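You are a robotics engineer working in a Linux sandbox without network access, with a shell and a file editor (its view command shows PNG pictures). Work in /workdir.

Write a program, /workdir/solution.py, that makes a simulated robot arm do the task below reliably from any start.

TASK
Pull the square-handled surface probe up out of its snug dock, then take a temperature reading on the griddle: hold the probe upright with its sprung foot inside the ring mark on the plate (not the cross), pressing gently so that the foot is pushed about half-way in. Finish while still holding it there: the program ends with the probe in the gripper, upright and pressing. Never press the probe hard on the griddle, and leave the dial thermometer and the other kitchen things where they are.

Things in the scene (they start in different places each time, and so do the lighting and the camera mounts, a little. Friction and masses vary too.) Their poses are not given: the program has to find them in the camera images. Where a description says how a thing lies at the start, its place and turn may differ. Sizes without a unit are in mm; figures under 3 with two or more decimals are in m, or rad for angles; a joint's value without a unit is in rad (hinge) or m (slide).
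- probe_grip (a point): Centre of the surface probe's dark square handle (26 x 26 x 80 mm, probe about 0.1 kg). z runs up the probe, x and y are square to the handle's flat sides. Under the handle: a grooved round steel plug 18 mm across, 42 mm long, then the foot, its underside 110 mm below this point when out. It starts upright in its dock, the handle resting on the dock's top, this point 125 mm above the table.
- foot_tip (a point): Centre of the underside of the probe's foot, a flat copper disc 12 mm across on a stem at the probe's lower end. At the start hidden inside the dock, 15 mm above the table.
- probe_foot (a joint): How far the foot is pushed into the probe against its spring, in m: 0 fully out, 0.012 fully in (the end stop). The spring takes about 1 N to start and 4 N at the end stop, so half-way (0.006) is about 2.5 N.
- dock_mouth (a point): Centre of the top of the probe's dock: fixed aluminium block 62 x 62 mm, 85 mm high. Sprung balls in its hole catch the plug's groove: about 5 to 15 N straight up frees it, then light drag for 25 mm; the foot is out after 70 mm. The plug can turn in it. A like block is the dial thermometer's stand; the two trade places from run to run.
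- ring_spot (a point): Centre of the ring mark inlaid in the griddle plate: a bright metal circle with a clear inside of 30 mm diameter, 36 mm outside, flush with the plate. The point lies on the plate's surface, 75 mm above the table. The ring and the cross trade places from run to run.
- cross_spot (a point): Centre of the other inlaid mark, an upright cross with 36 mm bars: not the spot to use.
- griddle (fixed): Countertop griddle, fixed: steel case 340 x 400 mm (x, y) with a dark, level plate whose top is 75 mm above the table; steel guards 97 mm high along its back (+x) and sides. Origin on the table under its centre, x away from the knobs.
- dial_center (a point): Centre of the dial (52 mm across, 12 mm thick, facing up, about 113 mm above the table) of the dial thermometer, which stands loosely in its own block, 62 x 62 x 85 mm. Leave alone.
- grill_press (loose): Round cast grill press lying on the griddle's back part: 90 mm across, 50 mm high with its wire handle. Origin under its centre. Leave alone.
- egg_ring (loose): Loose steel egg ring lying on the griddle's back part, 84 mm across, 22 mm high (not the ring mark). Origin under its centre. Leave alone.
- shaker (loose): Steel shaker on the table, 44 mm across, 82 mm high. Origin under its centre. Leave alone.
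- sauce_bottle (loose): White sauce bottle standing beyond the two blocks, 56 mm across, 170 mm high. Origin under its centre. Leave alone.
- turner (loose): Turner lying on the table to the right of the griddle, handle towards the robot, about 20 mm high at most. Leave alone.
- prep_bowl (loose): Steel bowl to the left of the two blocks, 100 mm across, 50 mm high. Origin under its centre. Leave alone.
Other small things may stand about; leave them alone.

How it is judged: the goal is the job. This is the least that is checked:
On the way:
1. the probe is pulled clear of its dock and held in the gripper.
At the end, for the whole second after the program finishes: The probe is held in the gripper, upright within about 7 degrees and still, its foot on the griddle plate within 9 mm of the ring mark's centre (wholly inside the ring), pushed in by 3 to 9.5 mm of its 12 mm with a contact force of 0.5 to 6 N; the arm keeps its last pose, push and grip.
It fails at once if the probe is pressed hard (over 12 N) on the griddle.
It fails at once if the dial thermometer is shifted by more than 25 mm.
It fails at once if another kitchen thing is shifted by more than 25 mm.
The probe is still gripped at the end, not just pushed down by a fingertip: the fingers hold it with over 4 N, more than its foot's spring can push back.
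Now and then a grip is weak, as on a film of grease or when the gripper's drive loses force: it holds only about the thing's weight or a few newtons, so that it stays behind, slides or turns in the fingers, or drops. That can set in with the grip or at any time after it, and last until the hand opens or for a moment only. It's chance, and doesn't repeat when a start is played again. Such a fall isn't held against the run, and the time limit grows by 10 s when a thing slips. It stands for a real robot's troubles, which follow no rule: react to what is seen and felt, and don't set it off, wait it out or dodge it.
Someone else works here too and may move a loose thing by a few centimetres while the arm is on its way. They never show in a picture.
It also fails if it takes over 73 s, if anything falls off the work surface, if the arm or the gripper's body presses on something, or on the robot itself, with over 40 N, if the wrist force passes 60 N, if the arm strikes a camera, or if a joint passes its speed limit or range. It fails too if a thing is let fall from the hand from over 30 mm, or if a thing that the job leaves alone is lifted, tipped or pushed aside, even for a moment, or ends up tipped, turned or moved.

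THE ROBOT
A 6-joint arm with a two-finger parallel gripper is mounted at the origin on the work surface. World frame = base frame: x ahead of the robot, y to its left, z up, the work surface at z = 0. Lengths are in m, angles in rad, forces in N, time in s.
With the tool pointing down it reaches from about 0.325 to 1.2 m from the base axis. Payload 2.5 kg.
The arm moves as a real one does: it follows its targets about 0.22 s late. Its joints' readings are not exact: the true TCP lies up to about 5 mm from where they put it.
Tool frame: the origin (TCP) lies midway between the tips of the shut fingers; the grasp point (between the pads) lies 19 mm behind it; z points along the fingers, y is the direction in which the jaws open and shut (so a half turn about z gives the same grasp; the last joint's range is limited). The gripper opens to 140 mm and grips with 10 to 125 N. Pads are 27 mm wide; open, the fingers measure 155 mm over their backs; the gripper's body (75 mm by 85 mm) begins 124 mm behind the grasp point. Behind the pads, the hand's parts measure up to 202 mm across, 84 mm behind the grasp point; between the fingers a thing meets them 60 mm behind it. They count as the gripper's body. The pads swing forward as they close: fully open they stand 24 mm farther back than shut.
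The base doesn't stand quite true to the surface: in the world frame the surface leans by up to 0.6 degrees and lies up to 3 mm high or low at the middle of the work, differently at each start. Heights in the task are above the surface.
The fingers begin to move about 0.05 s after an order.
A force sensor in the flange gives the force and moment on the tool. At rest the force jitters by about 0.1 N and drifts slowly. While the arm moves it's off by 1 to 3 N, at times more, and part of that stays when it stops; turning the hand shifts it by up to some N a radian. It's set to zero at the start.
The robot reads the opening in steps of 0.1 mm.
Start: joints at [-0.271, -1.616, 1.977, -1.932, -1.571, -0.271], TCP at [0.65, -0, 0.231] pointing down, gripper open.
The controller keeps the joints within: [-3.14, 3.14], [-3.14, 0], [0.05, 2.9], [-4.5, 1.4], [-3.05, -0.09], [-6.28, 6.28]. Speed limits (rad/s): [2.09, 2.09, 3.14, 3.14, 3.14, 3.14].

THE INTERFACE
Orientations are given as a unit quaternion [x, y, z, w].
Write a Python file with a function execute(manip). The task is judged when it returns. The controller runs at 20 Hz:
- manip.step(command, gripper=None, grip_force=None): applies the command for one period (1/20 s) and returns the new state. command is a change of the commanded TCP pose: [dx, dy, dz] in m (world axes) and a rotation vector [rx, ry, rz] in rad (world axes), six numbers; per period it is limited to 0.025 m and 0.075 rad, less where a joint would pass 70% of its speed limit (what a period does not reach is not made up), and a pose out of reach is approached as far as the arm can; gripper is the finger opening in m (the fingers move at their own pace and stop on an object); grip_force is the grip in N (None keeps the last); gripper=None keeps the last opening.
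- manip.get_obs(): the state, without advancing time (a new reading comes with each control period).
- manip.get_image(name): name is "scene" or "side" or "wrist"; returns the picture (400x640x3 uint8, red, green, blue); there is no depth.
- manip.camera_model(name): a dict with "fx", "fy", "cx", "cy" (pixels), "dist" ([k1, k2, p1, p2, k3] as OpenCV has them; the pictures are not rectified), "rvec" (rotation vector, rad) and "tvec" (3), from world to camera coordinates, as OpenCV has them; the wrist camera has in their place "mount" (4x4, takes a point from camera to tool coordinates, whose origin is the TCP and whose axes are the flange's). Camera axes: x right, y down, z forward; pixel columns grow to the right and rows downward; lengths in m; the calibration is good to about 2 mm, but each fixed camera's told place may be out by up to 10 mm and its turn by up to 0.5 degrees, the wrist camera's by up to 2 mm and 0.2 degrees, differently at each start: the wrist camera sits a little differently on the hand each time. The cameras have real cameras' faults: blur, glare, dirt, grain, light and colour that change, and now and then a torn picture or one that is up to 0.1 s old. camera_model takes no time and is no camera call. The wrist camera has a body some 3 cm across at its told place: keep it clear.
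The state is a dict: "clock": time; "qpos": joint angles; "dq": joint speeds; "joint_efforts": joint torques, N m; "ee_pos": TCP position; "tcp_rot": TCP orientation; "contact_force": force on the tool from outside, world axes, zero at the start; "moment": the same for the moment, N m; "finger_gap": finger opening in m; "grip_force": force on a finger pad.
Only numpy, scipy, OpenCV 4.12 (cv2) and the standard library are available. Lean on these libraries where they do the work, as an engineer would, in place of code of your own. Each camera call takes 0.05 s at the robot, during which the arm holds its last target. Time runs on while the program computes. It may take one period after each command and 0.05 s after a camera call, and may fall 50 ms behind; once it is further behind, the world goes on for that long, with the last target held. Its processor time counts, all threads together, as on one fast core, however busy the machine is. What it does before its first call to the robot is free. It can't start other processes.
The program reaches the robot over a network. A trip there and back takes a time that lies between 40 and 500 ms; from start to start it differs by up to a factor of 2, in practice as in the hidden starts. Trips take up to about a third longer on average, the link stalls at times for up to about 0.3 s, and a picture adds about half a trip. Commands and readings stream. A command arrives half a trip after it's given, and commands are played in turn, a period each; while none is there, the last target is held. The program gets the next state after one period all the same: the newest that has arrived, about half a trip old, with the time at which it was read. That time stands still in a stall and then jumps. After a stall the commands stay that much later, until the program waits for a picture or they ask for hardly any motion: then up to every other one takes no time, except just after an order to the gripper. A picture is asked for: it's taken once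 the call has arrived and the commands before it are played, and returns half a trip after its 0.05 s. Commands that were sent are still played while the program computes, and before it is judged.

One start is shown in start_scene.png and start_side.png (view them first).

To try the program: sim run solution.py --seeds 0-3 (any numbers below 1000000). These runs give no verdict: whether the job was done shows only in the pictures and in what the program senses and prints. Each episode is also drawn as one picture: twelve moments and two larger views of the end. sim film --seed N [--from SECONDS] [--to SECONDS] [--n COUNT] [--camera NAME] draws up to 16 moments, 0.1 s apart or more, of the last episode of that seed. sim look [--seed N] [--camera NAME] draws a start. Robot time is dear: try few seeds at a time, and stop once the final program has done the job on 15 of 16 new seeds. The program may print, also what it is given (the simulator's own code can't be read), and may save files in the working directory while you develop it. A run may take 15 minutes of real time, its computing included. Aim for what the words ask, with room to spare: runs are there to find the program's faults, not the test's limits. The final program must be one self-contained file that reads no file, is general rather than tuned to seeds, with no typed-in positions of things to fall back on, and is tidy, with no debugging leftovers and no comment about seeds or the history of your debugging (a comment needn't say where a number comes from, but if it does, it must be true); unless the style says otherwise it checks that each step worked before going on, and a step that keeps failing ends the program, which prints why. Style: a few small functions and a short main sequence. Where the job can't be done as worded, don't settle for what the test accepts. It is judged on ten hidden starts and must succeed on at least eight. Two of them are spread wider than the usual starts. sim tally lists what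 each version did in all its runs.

View /workdir/start_scene.png

View /workdir/start_side.png

```bash
cd /workdir; ls -la; sim --help; sim run --help; sim look --help; sim film --help; nproc; python3 -V
```

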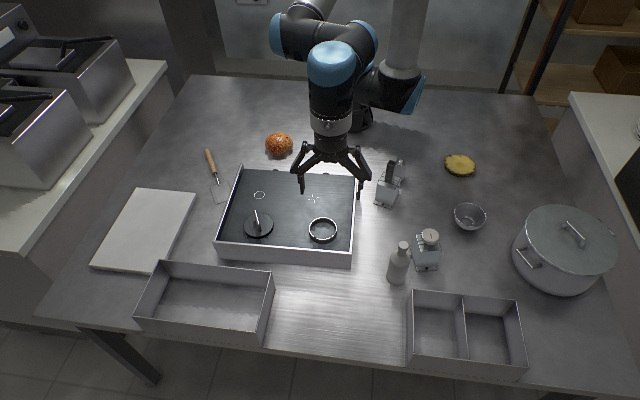

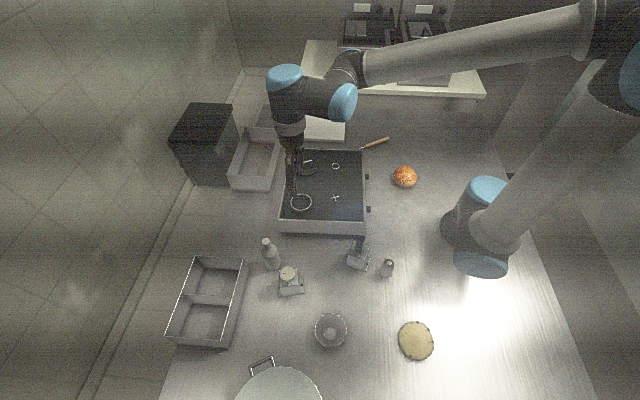

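```text
total 832
drwxr-xr-x  3 agent agent   4096 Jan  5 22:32 .
drwxr-xr-x 23 root  root    4096 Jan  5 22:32 ..
drwxr-xr-x  2 agent agent   4096 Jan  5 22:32 pics
-rw-r--r--  1 agent agent 333941 Jan  1  1970 start_scene.png
-rw-r--r--  1 agent agent 503419 Jan  1  1970 start_side.png
usage: sim [-h] {run,look,film,tally} ...

positional arguments:
  {run,look,film,tally}

options:
  -h, --help            show this help message and exit
usage: sim run [-h] [--seeds SEEDS] [--film] program

positional arguments:
  program

options:
  -h, --help     show this help message and exit
  --seeds SEEDS
  --film
usage: sim look [-h] [--seed SEED] [--camera CAMERA]

options:
  -h, --help       show this help message and exit
  --seed SEED
  --camera CAMERA
usage: sim film [-h] [--seed SEED] [--from START] [--to STOP] [--n N]
                [--camera CAMERA]

options:
  -h, --help       show this help message and exit
  --seed SEED
  --from START
  --to STOP
  --n N
  --camera CAMERA
4
Python 3.13.15
```

```bash
cd /workdir; for s in 0 1 2 3; do sim look --seed $s; done; sim look --seed 0 --camera wrist; ls pics; sim tally
```

```text
picture: /workdir/pics/look_1.png
picture: /workdir/pics/look_2.png
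picture: /workdir/pics/look_3.png
picture: /workdir/pics/look_4.png
picture: /workdir/pics/look_5.png
look_1.png
look_2.png
look_3.png
look_4.png
look_5.png
no runs yet
```

```bash
cd /workdir; python3 -c "
import cv2,numpy as np
I=[cv2.imread(f'pics/look_{i}.png') for i in range(1,6)]
print([i.shape for i in I])
cv2.imwrite('m.png',np.vstack([np.hstack(I[:2]),np.hstack(I[2:4])]))"
```

View /workdir/m.png

View /workdir/pics/look_5.png

```text
[(400, 640, 3), (400, 640, 3), (400, 640, 3), (400, 640, 3), (400, 640, 3)]
```

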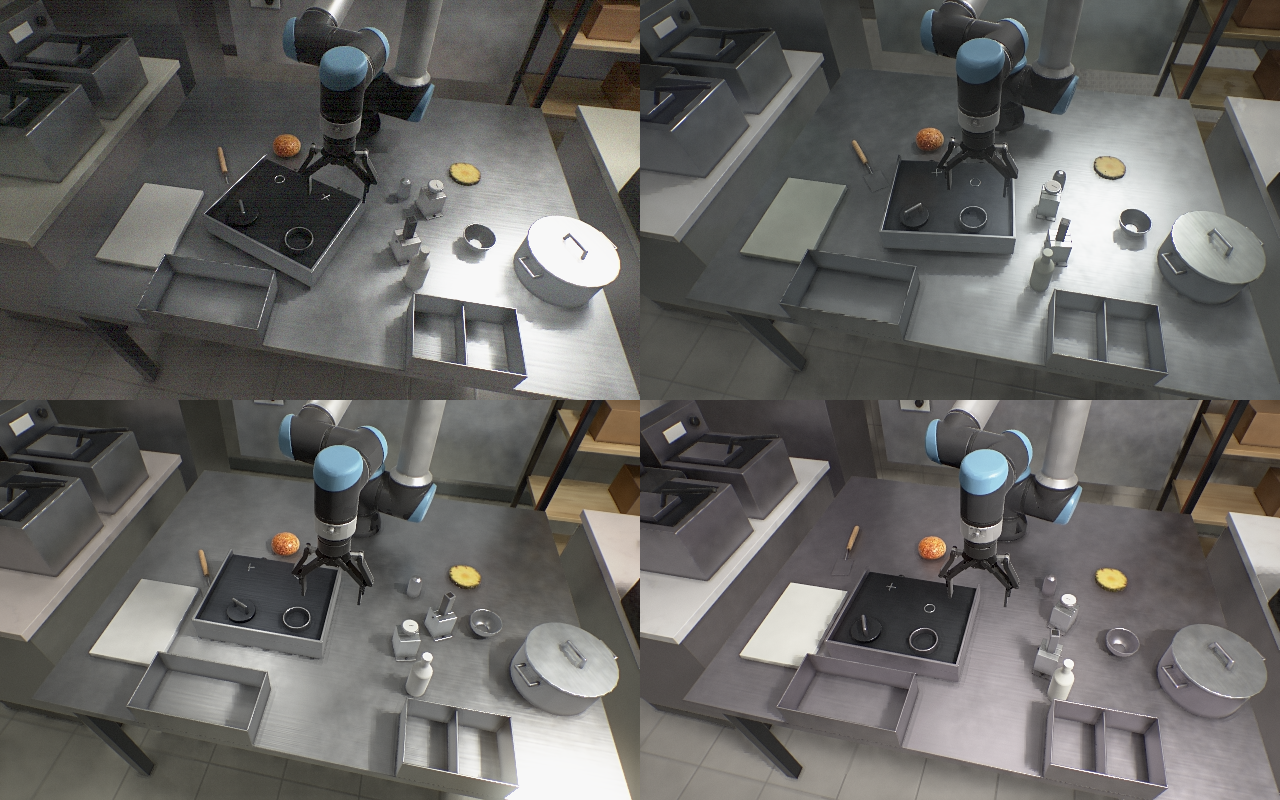

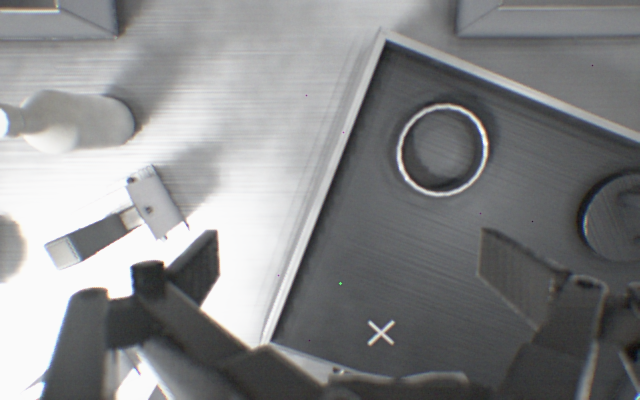

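```bash
cd /workdir; mkdir -p data; cat > ex1.py <<'E'
import numpy as np, pickle, time
from scipy.spatial.transform import Rotation as R
def execute(m):
    np.set_printoptions(precision=4,suppress=True)
    cams={n:m.camera_model(n) for n in('scene','side','wrist')}
    print(cams); s=m.get_obs(); print(s)
    out=[]
    def snap(names):
        for n in names:
            t=m.get_obs()['clock']; im=m.get_image(n); o=m.get_obs(); out.append((n,im,o)); print(n,t,o['clock'],o['ee_pos'])
    cur=np.array(s['ee_pos'])
    snap(['scene','side','wrist'])
    for p in [(0.55,0,0.40),(0.55,0.22,0.33),(0.55,-0.15,0.25)]:
        p=np.array(p); d=p-cur; n=30
        u=np.linspace(0,1,n+1); u=3*u**2-2*u**3
        for du in np.diff(u): s=m.step(np.r_[d*du,0,0,0])
        cur=p
        for i in range(16):
            s=m.step(np.zeros(6)); 
            if i%2:print(s['clock'],np.array(s['ee_pos'])-p,s['contact_force'])
        snap(['scene','side','wrist'])
    pickle.dump((cams,out),open(f'data/ex1_{time.time():.0f}.pkl','wb'))
E
sim run ex1.py --seeds 0; ls data
```

```text
seed 0: ran (12.66 s)
  peaks (forces smoothed over 0.04 s; joint_speed as a share of its limit): {'wrist_N': 1.2, 'joint_speed': 0.32}
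  printed:
    {'scene': {'fx': 384.2166666666667, 'fy': 384.0944444444445, 'cx': 321.66666666666663, 'cy': 199.23888888888888, 'dist': array([ 0.0076, -0.0499, -0.0001, -0.0005,  0.0331]), 'rvec': array([ 1.6436,  1.9652, -0.7377]), 'tvec': array([ 0.1485, -0.3111,  1.6442])}, 'side': {'fx': 290.24444444444447, 'fy': 290.24444444444447, 'cx': 327.53333333333336, 'cy': 199.10555555555555, 'dist': array([0., 0., 0., 0., 0.]), 'rvec': array([ 0.1185, -2.944 ,  1.0147]), 'tvec': array([0.5303, 0.1399, 1.1732])}, 'wrist': {'fx': 388.57, 'fy': 388.52, 'cx': 314.81, 'cy': 204.15, 'dist': array([-0.0498,  0.0519, -0.0003,  0.0008, -0.0152]), 'mount': array([[-0.0002, -0.9801, -0.1984,  0.0658],
           [ 1.    , -0.0005,  0.0011, -0.0178],
           [-0.0012, -0.1984,  0.9801, -0.2248],
           [ 0.    ,  0.    ,  0.    ,  1.    ]])}}
    {'clock': 0.0, 'qpos': array([-0.271 , -1.6163,  1.9774, -1.9319, -1.5708, -0.2711]), 'dq': array([ 0.0014, -0.0008, -0.0022, -0.0018, -0.0015, -0.0001]), 'joint_efforts': array([ -0.2663, -40.5344, -44.6579,  -4.273 ,  -0.0133,   0.0042]), 'ee_pos': array([ 0.65  , -0.    ,  0.2312]), 'tcp_rot': array([ 1.,  0., -0., -0.]), 'contact_force': array([0., 0., 0.]), 'moment': array([-0.    , -0.0007,  0.0004]), 'grip_force': 0.0, 'finger_gap': 0.13999999999999999}
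    scene 0.0 0.25 [ 0.65   -0.      0.2312]
    side 0.25 0.6333 [0.65   0.     0.2312]
    wrist 0.6333 0.975 [ 0.65   -0.      0.2312]
    2.5833 [ 0.0174 -0.0001 -0.0285] [-0.1656  0.3788  0.2323]
    2.7 [ 0.0099 -0.0001 -0.0158] [-0.7764  0.7551 -1.2326]
    2.775 [ 0.0062 -0.0001 -0.0096] [-0.0259  0.8502 -1.1813]
    2.8917 [ 0.0026 -0.0001 -0.0037] [-0.2764 -0.5295  0.2688]
    2.9917 [ 0.0011 -0.     -0.0015] [-0.0684  0.1583 -0.3417]
    3.0833 [ 0.0005 -0.     -0.0006] [ 0.9217  0.7514 -0.6461]
    3.15 [ 0.0003 -0.     -0.0003] [ 0.778   0.1912 -1.2495]
    3.2667 [ 0.0001  0.     -0.0001] [ 0.7586  0.2742 -0.5303]
    scene 3.2667 3.6667 [0.55 0.   0.4 ]
    side 3.6667 4.05 [0.55   0.     0.4001]
    wrist 4.05 4.4333 [ 0.55 -0.    0.4 ]
    6.0333 [ 0.0005 -0.0364  0.0116] [ 0.0785  0.7365 -0.1309]
    6.15 [ 0.0003 -0.0201  0.0064] [-0.3581  1.1521  0.4113]
    6.25 [ 0.0002 -0.0101  0.0032] [-1.1213  0.4018 -0.52  ]
    6.3333 [ 0.0001 -0.0052  0.0016] [-0.6847  0.6094  0.115 ]
    6.425 [ 0.     -0.0023  0.0007] [-0.8215  0.2159 -0.534 ]
    6.5 [ 0.     -0.0012  0.0004] [-0.7305  0.2019 -0.0259]
    6.6333 [ 0.     -0.0003  0.0001] [-0.5658  0.3246  0.0792]
    6.75 [ 0.     -0.0001  0.    ] [-0.2605  0.4901  0.1684]
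    scene 6.75 7.1417 [0.55 0.22 0.33]
    side 7.1417 7.4667 [0.55 0.22 0.33]
    wrist 7.4667 7.7917 [0.55 0.22 0.33]
    9.3667 [0.0014 0.0715 0.0155] [-0.4476  0.148  -0.5658]
    9.4833 [0.0011 0.0421 0.0091] [-0.3176 -0.7271  0.2227]
    9.6083 [0.0006 0.0192 0.0041] [ 1.2944 -1.7455  1.246 ]
    9.7167 [0.0003 0.008  0.0017] [-0.9684 -0.9967 -1.282 ]
    9.8167 [0.0001 0.0034 0.0007] [ 0.2221 -0.1477 -0.245 ]
    9.9333 [0.0001 0.0012 0.0002] [-0.7069  0.1053  0.4093]
    10.0333 [0.     0.0005 0.0001] [-0.5621  0.1713 -0.0512]
    10.1333 [0.     0.0002 0.0001] [-0.1509  0.1404  0.2142]
    scene 10.1333 10.5 [ 0.55 -0.15  0.25]
    side 10.5 10.8917 [ 0.55 -0.15  0.25]
    wrist 10.8917 11.2583 [ 0.55 -0.15  0.25]
seed 0 drawn, picture: /workdir/pics/film_1_0.png
1 run
ex1_1799188444.pkl
```

```bash
cd /workdir; python3 -c "
import cv2,numpy as np,pickle,glob
c,o=pickle.load(open(glob.glob('data/ex1*')[0],'rb'))
I=[x[1][...,::-1] for x in o]
cv2.imwrite('m.png',np.vstack([np.hstack(I[i:i+3]) for i in (3,6,9)]))
for n in('scene','side'):
  R=cv2.Rodrigues(c[n]['rvec'])[0];print(-R.T@c[n]['tvec'])"
```

View /workdir/m.png

```text
[1.33777994 0.06584868 1.01408062]
[0.48034524 0.65321089 1.00977337]
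```

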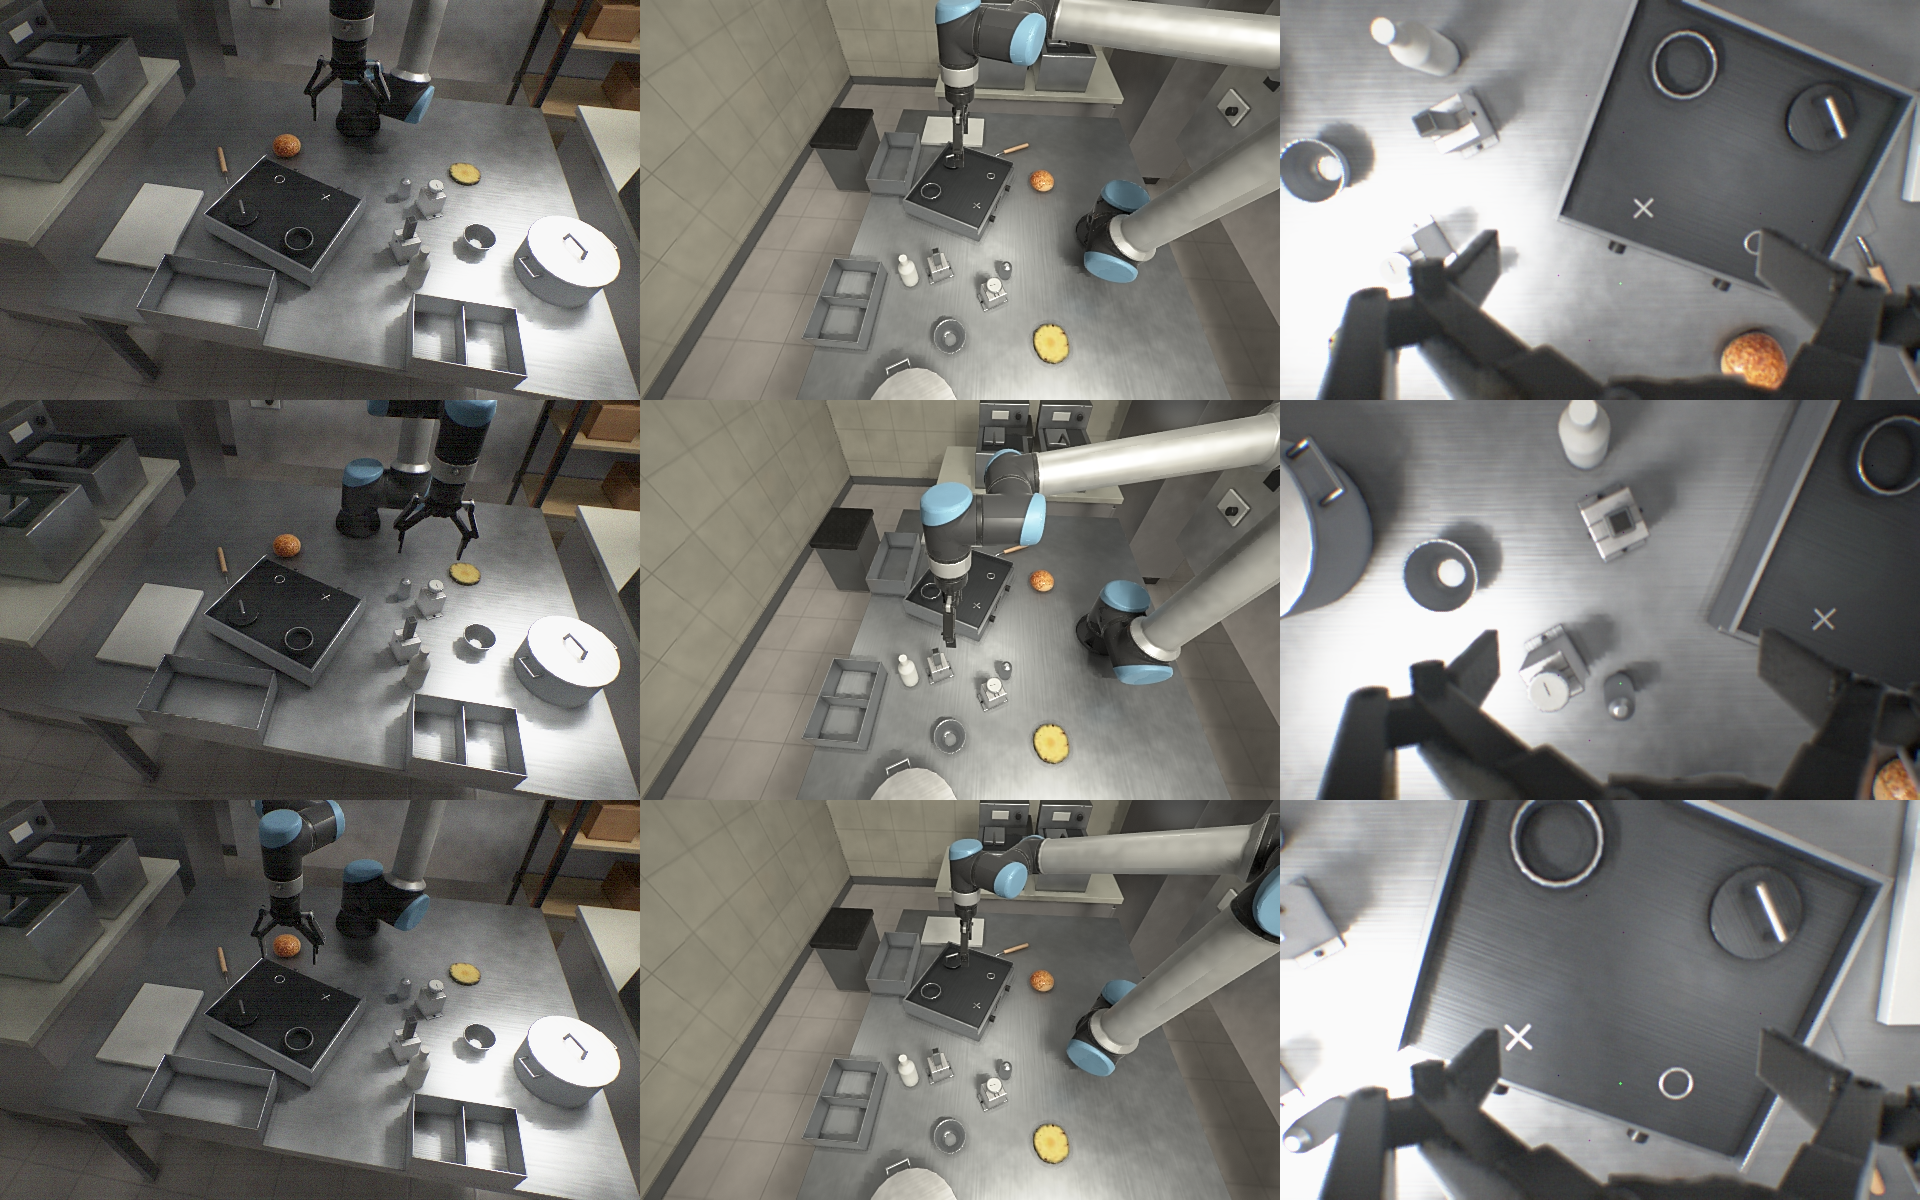

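```bash
cd /workdir; python3 -c "
import cv2,numpy as np,pickle,glob
c,o=pickle.load(open(glob.glob('data/ex1*')[0],'rb'))
I=[x[1][...,::-1] for x in o]
def cr(i,x,y,r): return cv2.resize(I[i][y-r:y+r,x-r:x+r],(500,500),interpolation=cv2.INTER_CUBIC)
cv2.imwrite('m.png',np.vstack([np.hstack([cr(2,120,220,90),cr(5,170,120,60),cr(8,335,120,60)]),np.hstack([cr(3,408,240,35),cr(4,298,263,35),cr(8,275,275,60)])]))
"
for s in 1 2 3 4 5 6 7 8 9; do sim look --seed $s --camera wrist; done
python3 -c "
import cv2,numpy as np
I=[cv2.imread(f'pics/look_{i}.png') for i in range(6,15)]
cv2.imwrite('m2.png',np.vstack([np.hstack(I[i:i+3]) for i in (0,3,6)]))"
```

View /workdir/m.png

View /workdir/m2.png

```text
picture: /workdir/pics/look_6.png
picture: /workdir/pics/look_7.png
picture: /workdir/pics/look_8.png
picture: /workdir/pics/look_9.png
picture: /workdir/pics/look_10.png
picture: /workdir/pics/look_11.png
picture: /workdir/pics/look_12.png
picture: /workdir/pics/look_13.png
picture: /workdir/pics/look_14.png
```

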